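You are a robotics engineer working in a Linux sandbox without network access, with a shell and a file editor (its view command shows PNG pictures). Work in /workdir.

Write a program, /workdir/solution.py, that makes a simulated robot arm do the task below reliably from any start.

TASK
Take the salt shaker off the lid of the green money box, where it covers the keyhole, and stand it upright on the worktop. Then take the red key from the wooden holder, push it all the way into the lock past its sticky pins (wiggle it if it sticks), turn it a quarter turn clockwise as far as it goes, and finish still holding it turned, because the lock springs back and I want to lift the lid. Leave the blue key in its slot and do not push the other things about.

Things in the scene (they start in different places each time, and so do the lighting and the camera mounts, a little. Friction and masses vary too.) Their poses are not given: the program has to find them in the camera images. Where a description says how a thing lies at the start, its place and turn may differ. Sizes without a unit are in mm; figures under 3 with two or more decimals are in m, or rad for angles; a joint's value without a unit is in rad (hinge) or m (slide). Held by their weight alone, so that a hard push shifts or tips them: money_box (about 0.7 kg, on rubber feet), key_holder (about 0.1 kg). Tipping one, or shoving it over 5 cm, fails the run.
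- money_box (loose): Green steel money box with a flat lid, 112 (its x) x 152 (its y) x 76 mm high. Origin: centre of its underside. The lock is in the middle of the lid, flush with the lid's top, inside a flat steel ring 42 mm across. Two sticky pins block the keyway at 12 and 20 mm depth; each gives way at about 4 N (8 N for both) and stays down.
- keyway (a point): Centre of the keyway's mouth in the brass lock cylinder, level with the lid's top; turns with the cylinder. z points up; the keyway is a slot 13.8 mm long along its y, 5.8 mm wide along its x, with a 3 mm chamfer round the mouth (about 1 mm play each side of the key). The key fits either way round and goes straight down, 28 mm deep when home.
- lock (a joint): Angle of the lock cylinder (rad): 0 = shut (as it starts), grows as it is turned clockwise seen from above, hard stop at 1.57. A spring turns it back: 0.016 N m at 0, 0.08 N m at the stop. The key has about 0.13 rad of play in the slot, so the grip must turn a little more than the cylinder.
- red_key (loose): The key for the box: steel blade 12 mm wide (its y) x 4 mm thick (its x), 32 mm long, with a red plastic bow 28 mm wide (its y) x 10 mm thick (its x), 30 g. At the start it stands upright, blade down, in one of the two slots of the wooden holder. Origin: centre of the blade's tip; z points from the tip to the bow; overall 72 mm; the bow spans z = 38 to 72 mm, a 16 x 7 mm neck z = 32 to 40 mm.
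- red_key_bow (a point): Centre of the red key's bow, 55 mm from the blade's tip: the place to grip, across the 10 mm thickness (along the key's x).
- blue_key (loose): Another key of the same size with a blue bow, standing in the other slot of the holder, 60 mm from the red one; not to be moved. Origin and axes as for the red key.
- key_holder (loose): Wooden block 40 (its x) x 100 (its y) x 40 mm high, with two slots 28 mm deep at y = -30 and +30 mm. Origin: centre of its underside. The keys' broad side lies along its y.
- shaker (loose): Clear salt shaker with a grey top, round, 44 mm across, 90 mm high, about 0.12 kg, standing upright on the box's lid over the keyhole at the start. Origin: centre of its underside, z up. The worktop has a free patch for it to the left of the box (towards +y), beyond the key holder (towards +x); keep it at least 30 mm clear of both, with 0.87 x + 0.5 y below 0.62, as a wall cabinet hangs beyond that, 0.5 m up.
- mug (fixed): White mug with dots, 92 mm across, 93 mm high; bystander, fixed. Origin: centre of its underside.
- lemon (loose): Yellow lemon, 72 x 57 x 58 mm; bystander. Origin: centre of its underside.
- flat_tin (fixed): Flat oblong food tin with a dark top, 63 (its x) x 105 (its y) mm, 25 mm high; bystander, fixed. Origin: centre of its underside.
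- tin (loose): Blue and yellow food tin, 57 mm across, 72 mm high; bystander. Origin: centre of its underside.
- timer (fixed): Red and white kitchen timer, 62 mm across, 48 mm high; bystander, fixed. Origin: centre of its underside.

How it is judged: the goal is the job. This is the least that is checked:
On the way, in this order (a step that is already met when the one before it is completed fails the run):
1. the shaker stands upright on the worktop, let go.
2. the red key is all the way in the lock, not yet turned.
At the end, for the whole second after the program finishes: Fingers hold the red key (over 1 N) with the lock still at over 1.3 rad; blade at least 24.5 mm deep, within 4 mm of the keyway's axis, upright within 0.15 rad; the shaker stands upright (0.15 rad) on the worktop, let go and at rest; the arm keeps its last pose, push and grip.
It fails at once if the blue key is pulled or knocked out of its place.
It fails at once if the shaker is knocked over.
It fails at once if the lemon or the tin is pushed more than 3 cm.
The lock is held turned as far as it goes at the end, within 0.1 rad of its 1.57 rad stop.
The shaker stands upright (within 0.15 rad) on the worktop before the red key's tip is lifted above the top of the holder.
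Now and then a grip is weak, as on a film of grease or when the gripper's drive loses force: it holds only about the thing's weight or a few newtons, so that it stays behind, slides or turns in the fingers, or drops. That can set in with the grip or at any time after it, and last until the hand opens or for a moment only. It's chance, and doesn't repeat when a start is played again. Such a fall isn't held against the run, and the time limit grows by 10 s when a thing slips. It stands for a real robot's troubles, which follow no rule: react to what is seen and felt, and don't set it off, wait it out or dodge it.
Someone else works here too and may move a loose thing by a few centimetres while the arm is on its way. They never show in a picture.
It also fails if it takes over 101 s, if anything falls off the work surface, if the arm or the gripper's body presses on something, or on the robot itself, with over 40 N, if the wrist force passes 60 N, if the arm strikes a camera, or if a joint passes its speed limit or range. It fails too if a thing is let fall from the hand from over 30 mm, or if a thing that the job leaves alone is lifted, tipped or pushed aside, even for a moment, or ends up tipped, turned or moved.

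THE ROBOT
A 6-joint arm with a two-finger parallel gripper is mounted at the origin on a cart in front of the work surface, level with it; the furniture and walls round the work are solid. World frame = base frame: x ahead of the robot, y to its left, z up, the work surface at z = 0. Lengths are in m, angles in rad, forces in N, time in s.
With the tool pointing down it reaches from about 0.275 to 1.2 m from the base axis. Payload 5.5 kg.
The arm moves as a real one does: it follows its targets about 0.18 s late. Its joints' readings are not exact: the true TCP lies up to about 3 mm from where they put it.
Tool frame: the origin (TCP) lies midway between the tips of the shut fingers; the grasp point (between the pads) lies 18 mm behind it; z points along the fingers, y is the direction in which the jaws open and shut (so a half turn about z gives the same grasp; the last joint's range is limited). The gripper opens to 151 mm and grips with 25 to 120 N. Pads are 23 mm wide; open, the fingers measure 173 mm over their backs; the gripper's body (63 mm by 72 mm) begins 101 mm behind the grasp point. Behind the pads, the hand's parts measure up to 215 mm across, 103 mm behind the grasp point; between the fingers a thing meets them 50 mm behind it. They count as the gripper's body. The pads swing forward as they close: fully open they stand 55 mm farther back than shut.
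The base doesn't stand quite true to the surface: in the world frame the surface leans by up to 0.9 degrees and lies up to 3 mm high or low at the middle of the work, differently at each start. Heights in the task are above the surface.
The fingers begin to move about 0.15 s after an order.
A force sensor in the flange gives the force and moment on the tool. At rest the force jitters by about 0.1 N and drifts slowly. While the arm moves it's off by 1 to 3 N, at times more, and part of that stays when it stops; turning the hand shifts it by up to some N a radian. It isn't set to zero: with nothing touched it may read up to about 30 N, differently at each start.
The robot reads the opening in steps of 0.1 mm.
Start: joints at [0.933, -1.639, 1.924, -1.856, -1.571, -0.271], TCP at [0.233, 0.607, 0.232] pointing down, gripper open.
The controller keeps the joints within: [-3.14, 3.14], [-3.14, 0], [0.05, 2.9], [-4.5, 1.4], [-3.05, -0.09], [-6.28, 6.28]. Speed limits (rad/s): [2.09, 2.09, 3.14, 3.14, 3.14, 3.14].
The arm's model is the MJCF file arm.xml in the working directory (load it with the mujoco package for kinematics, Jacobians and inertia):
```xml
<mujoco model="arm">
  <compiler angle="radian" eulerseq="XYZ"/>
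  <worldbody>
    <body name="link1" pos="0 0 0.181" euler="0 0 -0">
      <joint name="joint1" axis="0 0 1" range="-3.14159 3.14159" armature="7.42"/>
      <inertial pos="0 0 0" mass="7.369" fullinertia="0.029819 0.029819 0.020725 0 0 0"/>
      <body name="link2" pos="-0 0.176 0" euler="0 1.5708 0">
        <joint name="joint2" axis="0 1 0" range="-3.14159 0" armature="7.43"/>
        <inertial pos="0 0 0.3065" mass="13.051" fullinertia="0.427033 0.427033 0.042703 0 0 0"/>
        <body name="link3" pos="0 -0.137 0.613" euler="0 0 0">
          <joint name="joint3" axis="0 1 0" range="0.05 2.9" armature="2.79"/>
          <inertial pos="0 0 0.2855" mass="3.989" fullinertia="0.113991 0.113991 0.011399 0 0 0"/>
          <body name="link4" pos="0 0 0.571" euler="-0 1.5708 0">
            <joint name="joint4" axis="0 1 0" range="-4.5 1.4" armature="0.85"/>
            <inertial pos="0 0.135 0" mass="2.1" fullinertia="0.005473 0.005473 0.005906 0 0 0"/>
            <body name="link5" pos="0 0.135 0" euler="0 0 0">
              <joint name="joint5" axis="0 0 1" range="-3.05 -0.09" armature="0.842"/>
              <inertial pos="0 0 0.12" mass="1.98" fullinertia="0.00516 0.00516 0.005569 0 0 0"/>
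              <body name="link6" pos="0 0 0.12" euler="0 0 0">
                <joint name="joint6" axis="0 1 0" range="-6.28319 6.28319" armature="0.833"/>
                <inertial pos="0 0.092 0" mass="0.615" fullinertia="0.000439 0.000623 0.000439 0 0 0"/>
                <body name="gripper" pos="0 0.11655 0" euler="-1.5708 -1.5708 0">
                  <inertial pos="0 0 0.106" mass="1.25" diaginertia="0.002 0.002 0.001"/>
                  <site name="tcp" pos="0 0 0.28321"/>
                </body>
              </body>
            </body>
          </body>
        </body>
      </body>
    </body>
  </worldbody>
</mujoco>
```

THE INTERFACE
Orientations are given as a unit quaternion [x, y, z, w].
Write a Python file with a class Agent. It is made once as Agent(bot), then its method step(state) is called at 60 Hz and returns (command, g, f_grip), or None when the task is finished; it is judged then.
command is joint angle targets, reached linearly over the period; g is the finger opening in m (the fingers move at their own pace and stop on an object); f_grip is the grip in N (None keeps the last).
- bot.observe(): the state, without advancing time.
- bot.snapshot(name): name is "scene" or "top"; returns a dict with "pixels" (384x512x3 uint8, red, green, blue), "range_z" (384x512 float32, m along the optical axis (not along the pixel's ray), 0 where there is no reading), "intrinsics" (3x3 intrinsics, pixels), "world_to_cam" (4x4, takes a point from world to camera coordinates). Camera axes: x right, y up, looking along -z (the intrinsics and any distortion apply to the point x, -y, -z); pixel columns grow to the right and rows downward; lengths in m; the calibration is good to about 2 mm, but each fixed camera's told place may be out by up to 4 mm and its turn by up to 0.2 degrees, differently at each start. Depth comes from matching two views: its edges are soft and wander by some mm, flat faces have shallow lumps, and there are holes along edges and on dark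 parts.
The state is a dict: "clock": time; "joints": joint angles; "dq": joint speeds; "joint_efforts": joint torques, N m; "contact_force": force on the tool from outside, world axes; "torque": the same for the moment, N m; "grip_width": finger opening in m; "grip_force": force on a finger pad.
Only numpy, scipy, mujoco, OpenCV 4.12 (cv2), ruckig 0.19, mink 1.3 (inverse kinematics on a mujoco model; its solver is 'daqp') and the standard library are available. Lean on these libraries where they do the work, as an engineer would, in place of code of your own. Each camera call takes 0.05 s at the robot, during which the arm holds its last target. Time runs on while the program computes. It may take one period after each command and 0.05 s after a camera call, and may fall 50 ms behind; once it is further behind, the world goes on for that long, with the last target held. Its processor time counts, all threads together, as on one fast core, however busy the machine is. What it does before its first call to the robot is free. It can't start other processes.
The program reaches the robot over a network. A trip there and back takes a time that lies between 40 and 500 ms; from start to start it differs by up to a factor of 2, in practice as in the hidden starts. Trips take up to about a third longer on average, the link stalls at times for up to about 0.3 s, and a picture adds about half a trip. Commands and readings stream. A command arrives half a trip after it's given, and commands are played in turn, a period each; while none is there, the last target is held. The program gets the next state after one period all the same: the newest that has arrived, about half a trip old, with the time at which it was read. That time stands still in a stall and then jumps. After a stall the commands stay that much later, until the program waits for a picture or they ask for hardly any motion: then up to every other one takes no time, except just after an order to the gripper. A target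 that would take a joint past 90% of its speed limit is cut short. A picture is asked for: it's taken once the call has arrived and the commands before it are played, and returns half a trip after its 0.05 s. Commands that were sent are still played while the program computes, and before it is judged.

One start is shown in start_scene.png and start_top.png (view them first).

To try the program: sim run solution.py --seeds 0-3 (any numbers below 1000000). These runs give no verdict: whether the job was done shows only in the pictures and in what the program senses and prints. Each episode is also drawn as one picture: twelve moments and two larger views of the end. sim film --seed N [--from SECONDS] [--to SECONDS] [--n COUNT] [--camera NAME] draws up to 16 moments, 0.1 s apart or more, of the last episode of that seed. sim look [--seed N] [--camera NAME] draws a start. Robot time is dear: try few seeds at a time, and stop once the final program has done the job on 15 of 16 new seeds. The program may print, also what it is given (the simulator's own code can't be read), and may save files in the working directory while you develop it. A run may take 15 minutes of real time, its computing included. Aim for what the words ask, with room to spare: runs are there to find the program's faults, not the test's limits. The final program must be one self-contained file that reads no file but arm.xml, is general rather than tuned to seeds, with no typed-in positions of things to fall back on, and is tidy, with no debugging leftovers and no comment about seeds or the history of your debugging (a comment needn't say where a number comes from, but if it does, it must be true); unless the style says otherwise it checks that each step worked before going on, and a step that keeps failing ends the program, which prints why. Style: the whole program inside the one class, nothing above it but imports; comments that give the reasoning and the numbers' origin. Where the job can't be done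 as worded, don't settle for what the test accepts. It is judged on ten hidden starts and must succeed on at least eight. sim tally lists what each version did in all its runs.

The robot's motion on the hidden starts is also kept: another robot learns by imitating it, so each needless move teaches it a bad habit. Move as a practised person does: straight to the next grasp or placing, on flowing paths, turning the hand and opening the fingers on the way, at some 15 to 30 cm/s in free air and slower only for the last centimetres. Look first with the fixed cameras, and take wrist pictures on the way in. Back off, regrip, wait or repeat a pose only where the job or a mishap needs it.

```bash
cd /workdir; ls -la; cat arm.xml | head -5; sim --help; nproc; python -V
```

View /workdir/start_scene.png

View /workdir/start_top.png

```text
total 492
drwxr-xr-x  3 agent agent   4096 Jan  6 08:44 .
drwxr-xr-x 23 root  root    4096 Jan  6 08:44 ..
-rw-r--r--  1 agent agent   1917 Jan  1  1970 arm.xml
drwxr-xr-x  2 agent agent   4096 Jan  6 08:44 pics
-rw-r--r--  1 agent agent 246394 Jan  1  1970 start_scene.png
-rw-r--r--  1 agent agent 233869 Jan  1  1970 start_top.png
<mujoco model="arm">
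  <compiler angle="radian" eulerseq="XYZ"/>
  <worldbody>
    <body name="link1" pos="0 0 0.181" euler="0 0 -0">
      <joint name="joint1" axis="0 0 1" range="-3.14159 3.14159" armature="7.42"/>
usage: sim [-h] {run,look,film,tally} ...

positional arguments:
  {run,look,film,tally}

options:
  -h, --help            show this help message and exit
4
Python 3.13.15
```

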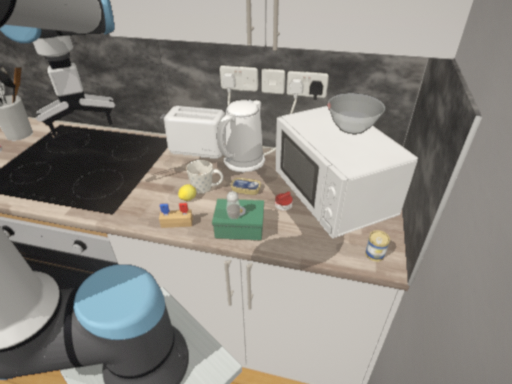

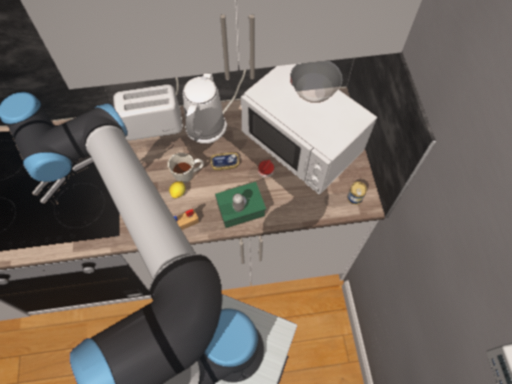

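```bash
cd /workdir; for c in run look film tally; do sim $c --help; done; ls pics; sim tally; python -c "import matplotlib; print(matplotlib.__version__)"; pip list 2>/dev/null
```

```text
usage: sim run [-h] [--seeds SEEDS] [--film] program

positional arguments:
  program

options:
  -h, --help     show this help message and exit
  --seeds SEEDS
  --film
usage: sim look [-h] [--seed SEED] [--camera CAMERA]

options:
  -h, --help       show this help message and exit
  --seed SEED
  --camera CAMERA
usage: sim film [-h] [--seed SEED] [--from START] [--to STOP] [--n N]
                [--camera CAMERA]

options:
  -h, --help       show this help message and exit
  --seed SEED
  --from START
  --to STOP
  --n N
  --camera CAMERA
usage: sim tally [-h] [program]

positional arguments:
  program

options:
  -h, --help  show this help message and exit
no runs yet
Traceback (most recent call last):
  File "<string>", line 1, in <module>
    import matplotlib; print(matplotlib.__version__)
    ^^^^^^^^^^^^^^^^^
ModuleNotFoundError: No module named 'matplotlib'
```

```bash
cd /workdir; mkdir -p data dev; cat > dev/cap.py <<'E'
import numpy as np, pickle, os, time
class Agent:
    def __init__(s,bot):
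        s.bot=bot; s.n=0
        st=bot.observe(); print(st)
        d={'state':st,'shots':[]}
        for k in range(3):
            for c in ('scene','top'):
                d['shots'].append((c,bot.snapshot(c))); print(c,bot.observe()['clock'])
        i=0
        while os.path.exists(f'/workdir/data/cap{i}.pkl'): i+=1
        pickle.dump(d,open(f'/workdir/data/cap{i}.pkl','wb')); print('saved',i, d['shots'][0][1].keys())
    def step(s,st):
        return None
E
time sim run dev/cap.py --seeds 0-5; ls data pics
```

```text
seed 0: ran (3.4 s)
  peaks (forces smoothed over 0.04 s; joint_speed as a share of its limit): {'wrist_N': 0.03, 'joint_speed': 0.0}
  printed:
    {'clock': 0.0, 'joints': array([ 0.93299838, -1.63870072,  1.92420298, -1.85629952, -1.57079837,
           -0.27100417]), 'dq': array([ 3.79143044e-04, -1.72036491e-04, -1.19703938e-03,  4.89012553e-05,
           -7.43305533e-04,  6.62124760e-05]), 'joint_efforts': array([ 1.73606555e-02, -4.05837583e+01, -4.71139889e+01, -4.53120101e+00,
           -6.02122691e-03,  8.71844580e-03]), 'contact_force': array([  4.19238438,   7.61192447, -12.72153269]), 'torque': array([ 0.18416009, -0.24304791, -0.0842516 ]), 'grip_force': 0.0, 'grip_width': 0.150756}
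    scene 0.2417
    top 0.6167
    scene 0.95
    top 1.2917
    scene 1.6667
    top 2.0083
    saved 2 dict_keys(['pixels', 'range_z', 'intrinsics', 'world_to_cam'])
seed 1: ran (3.15 s)
  peaks (forces smoothed over 0.04 s; joint_speed as a share of its limit): {'wrist_N': 0.04, 'joint_speed': 0.0}
  printed:
    {'clock': 0.0, 'joints': array([ 0.93300026, -1.63869886,  1.92420039, -1.85630129, -1.57079786,
           -0.27099908]), 'dq': array([-4.47229081e-05,  2.00632652e-04, -1.10228809e-03, -4.06657933e-04,
            1.03888285e-03,  7.40912848e-04]), 'joint_efforts': array([-6.53694137e-01, -3.93975344e+01, -4.73282354e+01, -4.57401527e+00,
            4.72960010e-03,  2.02602462e-02]), 'contact_force': array([ 1.01036763, -7.57454634, -3.28899587]), 'torque': array([-0.07766979,  0.03126603, -0.08849538]), 'grip_force': 0.0, 'grip_width': 0.150756}
    scene 0.2333
    top 0.5
    scene 0.7917
    top 1.0917
    scene 1.4417
    top 1.7417
    saved 1 dict_keys(['pixels', 'range_z', 'intrinsics', 'world_to_cam'])
seed 2: ran (3.23 s)
  peaks (forces smoothed over 0.04 s; joint_speed as a share of its limit): {'wrist_N': 0.03, 'joint_speed': 0.0}
  printed:
    {'clock': 0.0, 'joints': array([ 0.93300289, -1.63869881,  1.92420143, -1.8562996 , -1.57079997,
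           -0.27099754]), 'dq': array([-0.00012423, -0.00026539,  0.0010023 , -0.00027718,  0.00067077,
           -0.0007735 ]), 'joint_efforts': array([ 1.78326407e-01, -4.09129004e+01, -4.70603636e+01, -4.52097575e+00,
           -4.60992673e-04, -1.58145850e-02]), 'contact_force': array([ -0.3174397 ,  -2.6250225 , -11.00187101]), 'torque': array([ 0.09676998,  0.14913443, -0.03771502]), 'grip_force': 0.0, 'grip_width': 0.150756}
    scene 0.275
    top 0.575
    scene 0.8667
    top 1.2083
    scene 1.525
    top 1.85
    saved 3 dict_keys(['pixels', 'range_z', 'intrinsics', 'world_to_cam'])
seed 3: ran (2.62 s)
  peaks (forces smoothed over 0.04 s; joint_speed as a share of its limit): {'wrist_N': 0.04, 'joint_speed': 0.0}
  printed:
    {'clock': 0.0, 'joints': array([ 0.93300103, -1.63869909,  1.92419941, -1.85629995, -1.57079532,
           -0.27099998]), 'dq': array([-0.00031096,  0.00076396,  0.0006763 ,  0.00018025,  0.00055446,
           -0.00059221]), 'joint_efforts': array([ 7.85867712e-01, -4.11439406e+01, -4.70253817e+01, -4.48875684e+00,
            5.27442576e-02, -3.23573322e-03]), 'contact_force': array([3.6895144 , 0.2025901 , 0.76923377]), 'torque': array([ 0.0043347 , -0.04998781, -0.0220607 ]), 'grip_force': 0.0, 'grip_width': 0.150756}
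    scene 0.1583
    top 0.3667
    scene 0.6167
    top 0.825
    scene 1.0417
    top 1.2583
    saved 0 dict_keys(['pixels', 'range_z', 'intrinsics', 'world_to_cam'])
seed 4: ran (2.64 s)
  peaks (forces smoothed over 0.04 s; joint_speed as a share of its limit): {'wrist_N': 0.04, 'joint_speed': 0.0}
  printed:
    {'clock': 0.0, 'joints': array([ 0.93300085, -1.63869888,  1.92420099, -1.85629838, -1.57079742,
           -0.27100022]), 'dq': array([-1.28469528e-04,  3.26438060e-04, -3.28519707e-04, -6.31134661e-04,
           -3.21878806e-04,  6.22587425e-05]), 'joint_efforts': array([-4.71350109e-01, -3.94888782e+01, -4.73354823e+01, -4.56682443e+00,
           -2.44863398e-02, -1.18524782e-02]), 'contact_force': array([-9.42894715, -0.98640628, -2.73842491]), 'torque': array([ 0.0008524 ,  0.29396628, -0.10143523]), 'grip_force': 0.0, 'grip_width': 0.150756}
    scene 0.1833
    top 0.425
    scene 0.6333
    top 0.8417
    scene 1.0667
    top 1.275
    saved 4 dict_keys(['pixels', 'range_z', 'intrinsics', 'world_to_cam'])
seed 5: ran (3.72 s)
  peaks (forces smoothed over 0.04 s; joint_speed as a share of its limit): {'wrist_N': 0.03, 'joint_speed': 0.0}
  printed:
    {'clock': 0.0, 'joints': array([ 0.93300122, -1.63870083,  1.92420044, -1.85630288, -1.57079699,
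           -0.27100274]), 'dq': array([ 4.79621668e-04,  9.57411163e-04, -8.10064977e-04, -5.48824802e-04,
            3.30823500e-04,  2.20471245e-05]), 'joint_efforts': array([ 2.87792226e-02, -4.09876738e+01, -4.70829383e+01, -4.50161859e+00,
           -3.81686047e-02,  1.01933730e-02]), 'contact_force': array([ 1.55639226, -8.88566382, -1.80447977]), 'torque': array([-0.53257447, -0.16886264,  0.36700647]), 'grip_force': 0.0, 'grip_width': 0.150756}
    scene 0.4333
    top 0.825
    scene 1.175
    top 1.5417
    scene 1.8917
    top 2.25
    saved 5 dict_keys(['pixels', 'range_z', 'intrinsics', 'world_to_cam'])
6 run
data:
cap0.pkl
cap1.pkl
cap2.pkl
cap3.pkl
cap4.pkl
cap5.pkl

pics:

real	0m43.611s
user	0m0.051s
sys	0m0.012s
```

```bash
cd /workdir; mv data/cap2.pkl data/s0.pkl; mv data/cap1.pkl data/s1.pkl; mv data/cap3.pkl data/s2.pkl; mv data/cap0.pkl data/s3.pkl; mv data/cap4.pkl data/s4.pkl; mv data/cap5.pkl data/s5.pkl
cat > dev/v.py <<'E'
import numpy as np,pickle,cv2
np.set_printoptions(precision=4,suppress=True)
def cloud(s):
    K=s['intrinsics'];z=s['range_z'];v,u=np.mgrid[:384,:512]
    p=np.stack([(u-K[0,2])/K[0,0]*z,-(v-K[1,2])/K[1,1]*z,-z],-1)
    T=np.linalg.inv(s['world_to_cam'])
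    return p@T[:3,:3].T+T[:3,3]
def proj(s,P):
    T=s['world_to_cam'];K=s['intrinsics'];p=np.asarray(P)@T[:3,:3].T+T[:3,3]
    return np.stack([K[0,0]*p[...,0]/-p[...,2]+K[0,2],K[1,1]*p[...,1]/p[...,2]+K[1,2]],-1)
if __name__=='__main__':
  rows=[]
  for i in range(6):
    d=pickle.load(open(f'data/s{i}.pkl','rb'))
    r=[]
    for c,s in d['shots'][:2]:
        print(i,c,np.linalg.inv(s['world_to_cam'])[:3,3],s['intrinsics'].ravel()[[0,2,4,5]])
        P=cloud(s)
        u,v=(215,205) if c=='scene' else (215,200)
        sl=np.s_[v-45:v+45,u-70:u+70]
        im=s['pixels'][sl][...,::-1]
        h=cv2.applyColorMap(np.clip((P[sl][...,2]+.02)/.2*255,0,255).astype(np.uint8),cv2.COLORMAP_TURBO); h[s['range_z'][sl]==0]=0
        r+= [cv2.resize(x,None,fx=3.5,fy=3.5,interpolation=cv2.INTER_NEAREST) for x in (im,h)]
    rows.append(np.hstack(r))
  cv2.imwrite('pics/a.png',np.vstack(rows))
E
python dev/v.py
```

View /workdir/pics/a.png

```text
0 scene [-0.1261 -0.5073  0.8014] [367.4506 252.5395 367.4506 195.6945]
0 top [-0.1549 -0.1496  1.5328] [469.6956 251.3756 469.6956 183.5197]
1 scene [-0.1009 -0.4821  0.8168] [367.4506 252.5395 367.4506 195.6945]
1 top [-0.134  -0.147   1.5379] [469.6956 251.3756 469.6956 183.5197]
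2 scene [-0.1324 -0.5109  0.8054] [367.4506 252.5395 367.4506 195.6945]
2 top [-0.1727 -0.171   1.5504] [469.6956 251.3756 469.6956 183.5197]
3 scene [-0.1335 -0.4948  0.8041] [367.4506 252.5395 367.4506 195.6945]
3 top [-0.1761 -0.162   1.5377] [469.6956 251.3756 469.6956 183.5197]
4 scene [-0.1073 -0.4777  0.8388] [367.4506 252.5395 367.4506 195.6945]
4 top [-0.1378 -0.1457  1.5367] [469.6956 251.3756 469.6956 183.5197]
5 scene [-0.1201 -0.4845  0.7972] [367.4506 252.5395 367.4506 195.6945]
5 top [-0.1771 -0.1692  1.5516] [469.6956 251.3756 469.6956 183.5197]
```

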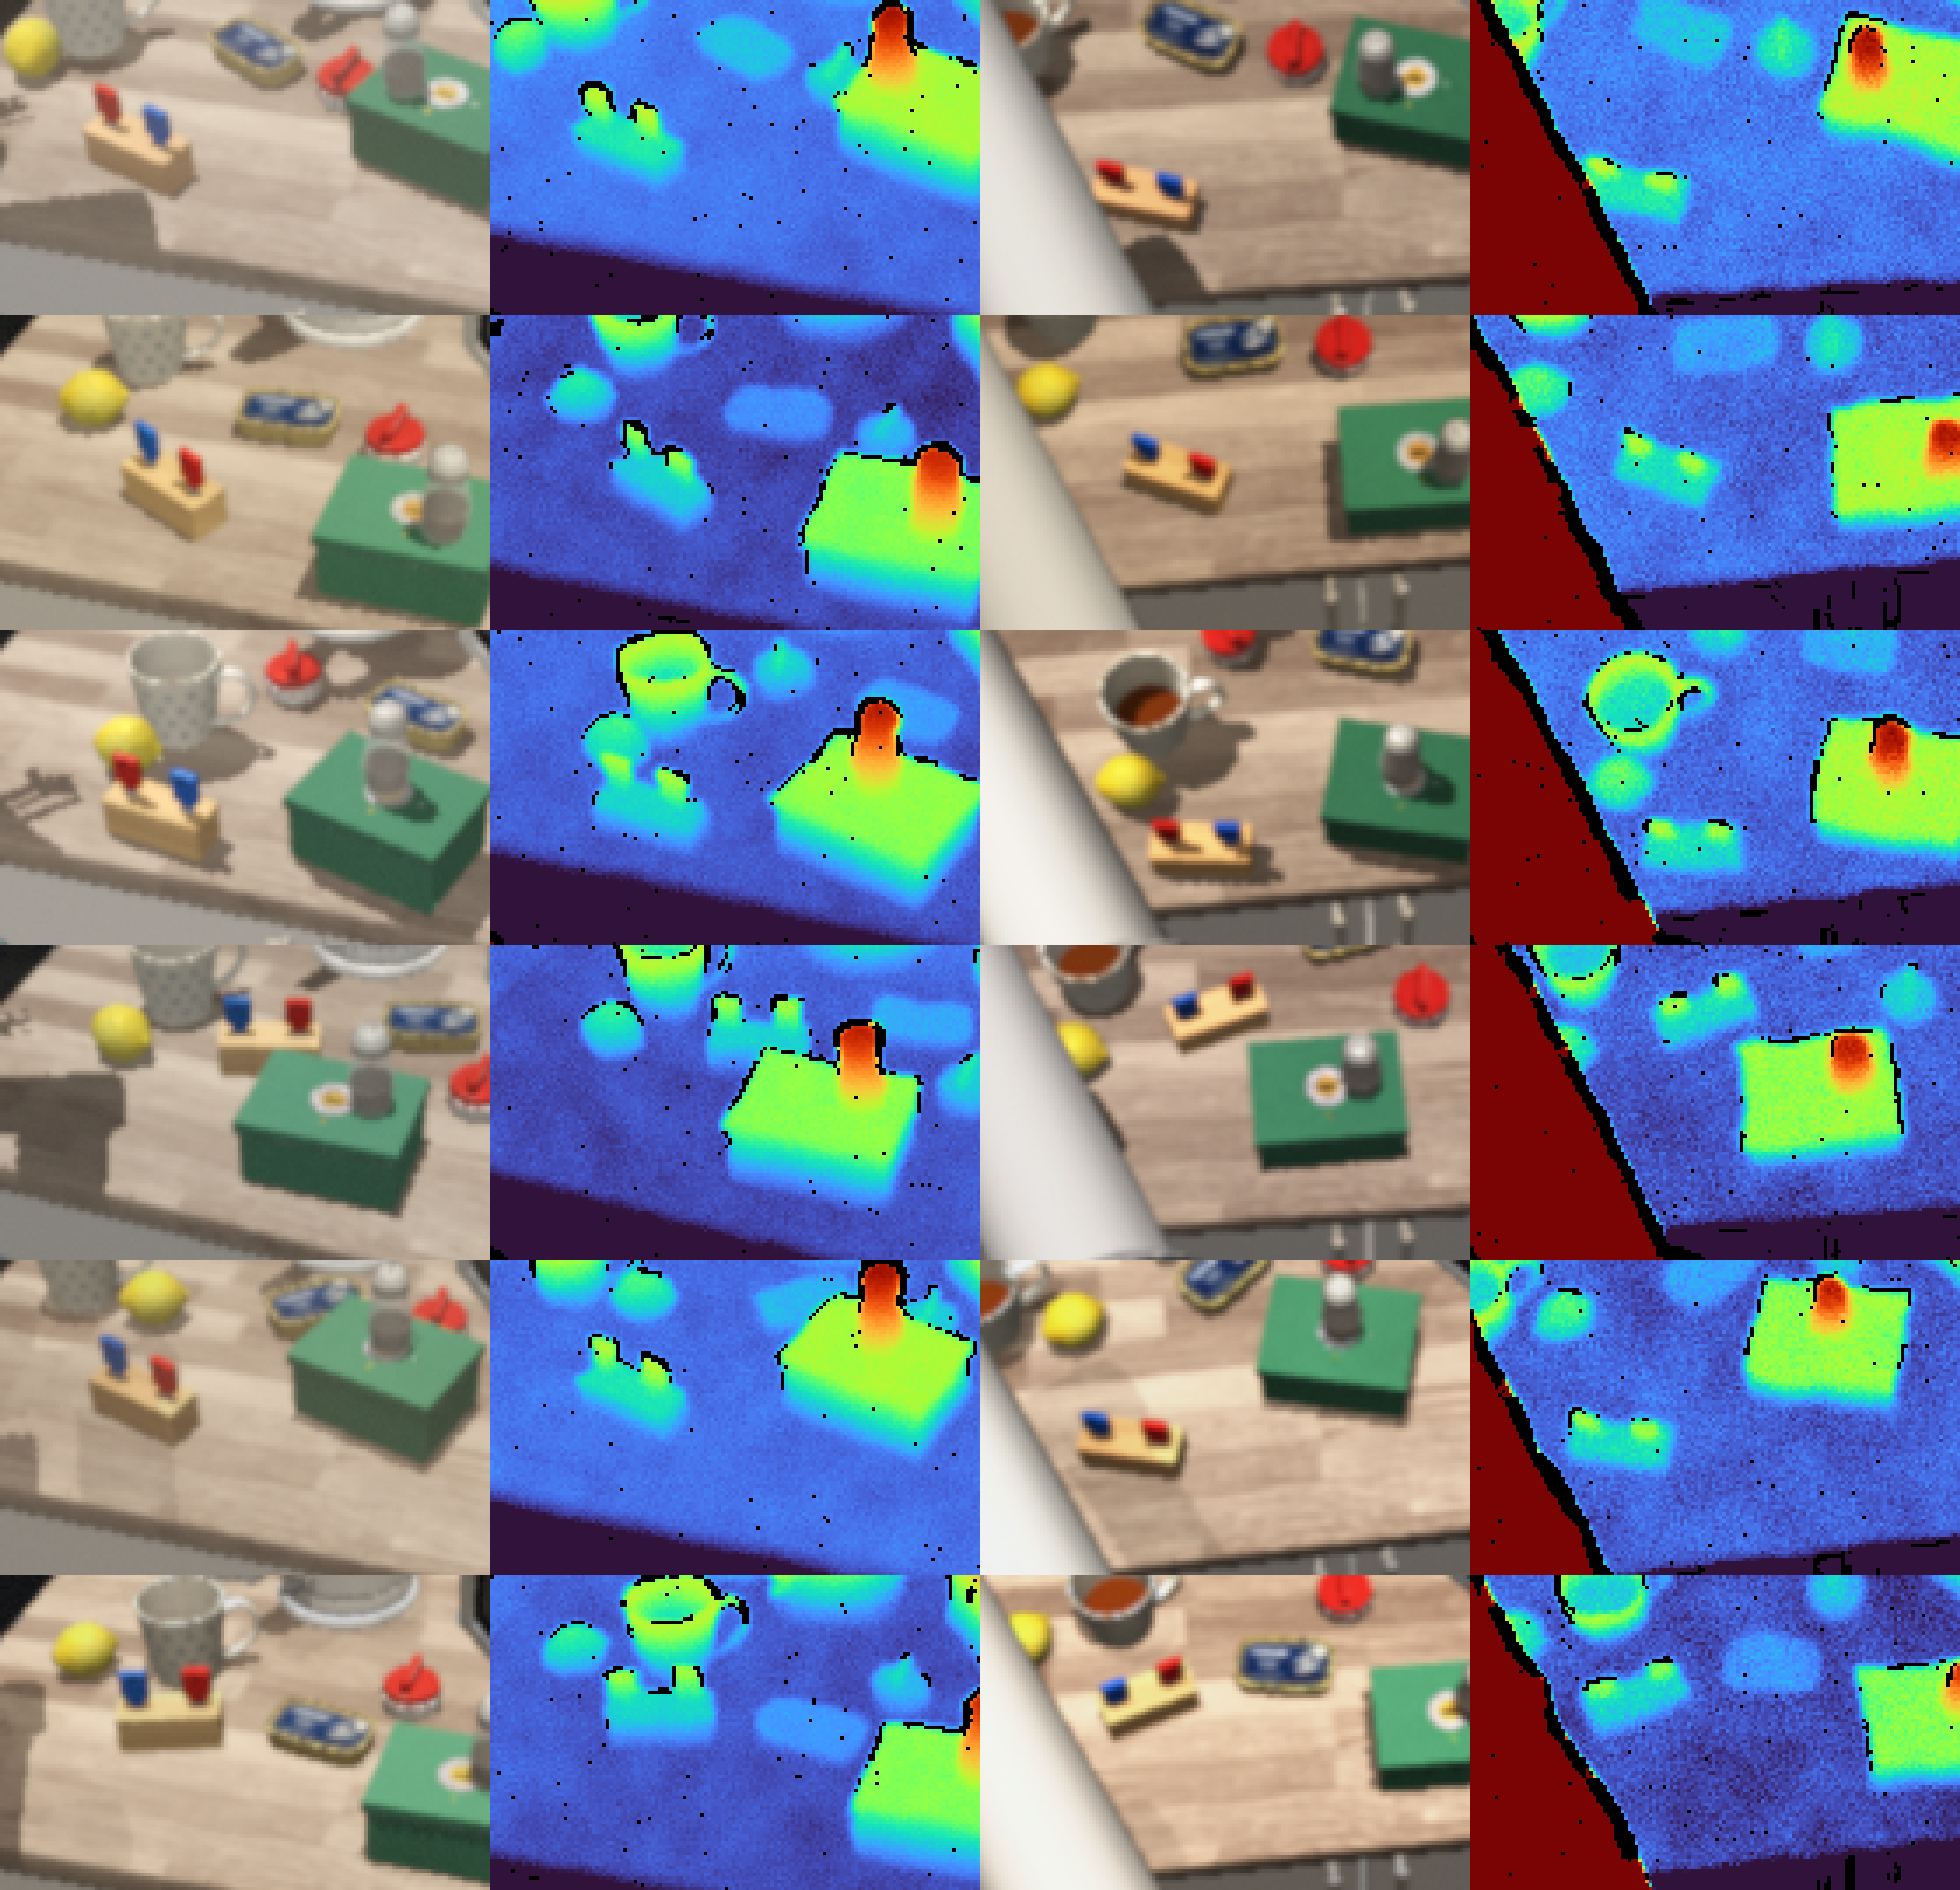

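```bash
cd /workdir; cat > dev/ortho.py <<'E'
from v import *
rows=[]
R=0.002
for i in range(6):
    d=pickle.load(open(f'data/s{i}.pkl','rb'))
    im=np.zeros((450,600,3),np.uint8); H=np.full((450,600),-1.)
    pts=[];cols=[]
    for c,s in d['shots']:
        P=cloud(s); ok=(s['range_z']>0)&(P[...,2]>-.05)&(P[...,2]<.45)
        pts.append(P[ok]);cols.append(s['pixels'][ok][:,::-1])
    P=np.vstack(pts);C=np.vstack(cols);o=np.argsort(P[:,2]);P=P[o];C=C[o]
    r=((1.0-P[:,0])/R).astype(int);cc=((0.6-P[:,1])/R).astype(int);ok=(r>=0)&(r<449)&(cc>=0)&(cc<599)
    im[r[ok],cc[ok]]=C[ok]
    for x in np.arange(.1,1.01,.1):
        cv2.line(im,(0,int((1-x)/R)),(600,int((1-x)/R)),(90,90,90),1);cv2.putText(im,'%.1f'%x,(0,int((1-x)/R)),0,.4,(0,255,255))
    for y in np.arange(-.6,.61,.1):
        cv2.line(im,(int((.6-y)/R),0),(int((.6-y)/R),450),(90,90,90),1);cv2.putText(im,'%.1f'%y,(int((.6-y)/R),445),0,.4,(0,255,255))
    f=lambda y:(int((.6-y)/R),int((1-(.62-.5*y)/.87)/R))
    cv2.line(im,f(-.6),f(.6),(0,0,255),1)
    rows.append(im)
cv2.imwrite('pics/a.png',np.vstack([np.hstack(rows[:3]),np.hstack(rows[3:])]))
E
python dev/ortho.py; sim look --seed 0 --camera foo; ls pics
```

View /workdir/pics/a.png

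```text
a.png
refused: cameras: scene, top
```

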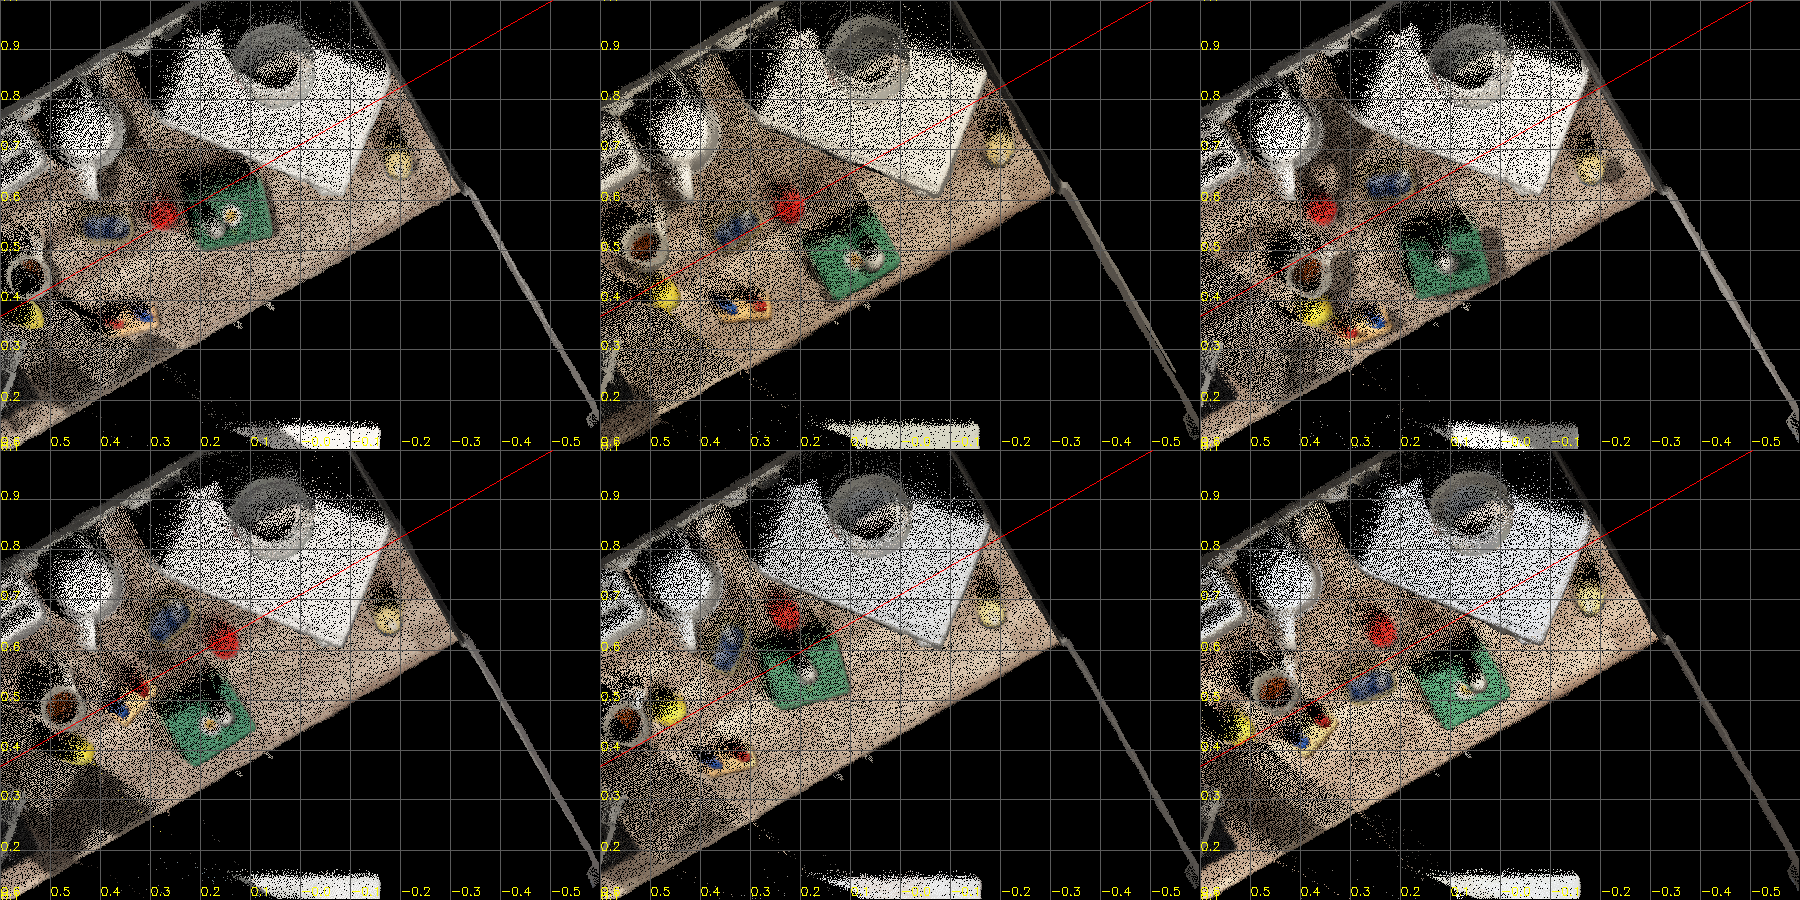

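```bash
cd /workdir; cat > dev/geo.py <<'E'
from v import *
def plot(xy,cols,x0,x1,y0,y1,R,grid):
    W=int((x1-x0)/R);H=int((y1-y0)/R);im=np.full((H,W,3),40,np.uint8)
    for x in np.arange(np.ceil(x0/grid)*grid,x1,grid):
        c=int((x-x0)/R);cv2.line(im,(c,0),(c,H),(80,80,0));cv2.putText(im,'%.2f'%x,(c,H-3),0,.35,(0,255,255))
    for y in np.arange(np.ceil(y0/grid)*grid,y1,grid):
        r=int((y1-y)/R);cv2.line(im,(0,r),(W,r),(80,80,0));cv2.putText(im,'%.2f'%y,(0,r),0,.35,(0,255,255))
    c=((xy[:,0]-x0)/R).astype(int);r=((y1-xy[:,1])/R).astype(int);ok=(c>=0)&(c<W-1)&(r>=0)&(r<H-1)
    for a in (0,1):
      for b in (0,1): im[r[ok]+a,c[ok]+b]=cols[ok]
    return im
if __name__=='__main__':
  d=pickle.load(open('data/s1.pkl','rb'))
  P=np.vstack([cloud(s)[s['range_z']>0] for c,s in d['shots']]);C=np.vstack([s['pixels'][s['range_z']>0][:,::-1] for c,s in d['shots']])
  u=P[:,0]*.866+.5*P[:,1];w=-.5*P[:,0]+.866*P[:,1]
  m=(w>-.5)&(w<.25)
  a=plot(np.c_[u,P[:,2]][m],C[m],.3,1.1,-.05,.85,.001,.1)
  m=(P[:,2]>.4)&(u>.55)&(u<.9)
  b=plot(np.c_[-w,u][m],C[m],-.4,.5,.25,1.15,.001,.1)
  cv2.imwrite('pics/a.png',np.hstack([a,b[:len(a)]]))
  for i in range(6):
    d=pickle.load(open(f'data/s{i}.pkl','rb'))
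    for k in (0,1):
      s=d['shots'][k][1];P=cloud(s);u=P[...,0]*.866+.5*P[...,1];w=-.5*P[...,0]+.866*P[...,1]
      m=(abs(P[...,2])<.012)&(u>.43)&(u<.75)&(w>-.4)&(w<.25)
      p=P[m]
      for it in range(4):
        A=np.c_[p[:,0]-.45,p[:,1]-.25,np.ones(len(p))];c=np.linalg.lstsq(A,p[:,2],rcond=None)[0];e=p[:,2]-A@c;p=p[abs(e)<2.5*e.std()]
      z2=d['shots'][k+2][1]['range_z'];dz=(z2-s['range_z'])[m&(z2>0)]
      dp=d['shots'][k+2][1]['pixels'].astype(float)-s['pixels']
      print(i,k,c*1000,e.std()*1000,dz.std()*1000,dp[m].std())
E
python dev/geo.py; python - <<'E'
import cv2,pickle,numpy as np
d=pickle.load(open('/workdir/data/s3.pkl','rb'))
a=np.mean([s['pixels'] for c,s in d['shots'] if c=='scene'],0).astype(np.uint8)[...,::-1]
b=np.mean([s['pixels'] for c,s in d['shots'] if c=='top'],0).astype(np.uint8)[...,::-1]
f=lambda x:cv2.resize(x,(900,900),interpolation=cv2.INTER_CUBIC)
cv2.imwrite('/workdir/pics/b.png',np.vstack([np.hstack([f(a[165:245,195:275]),f(b[160:240,190:270])]),np.hstack([f(a[0:150,0:150]),f(b[70:220,0:150])])]))
E
```

View /workdir/pics/a.png

View /workdir/pics/b.png

```text
Traceback (most recent call last):
  File "/workdir/dev/geo.py", line 20, in <module>
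    cv2.imwrite('pics/a.png',np.hstack([a,b[:len(a)]]))
                             ~~~~~~~~~^^^^^^^^^^^^^^^^
ValueError: all the input array dimensions except for the concatenation axis must match exactly, but along dimension 0, the array at index 0 has size 900 and the array at index 1 has size 899
```

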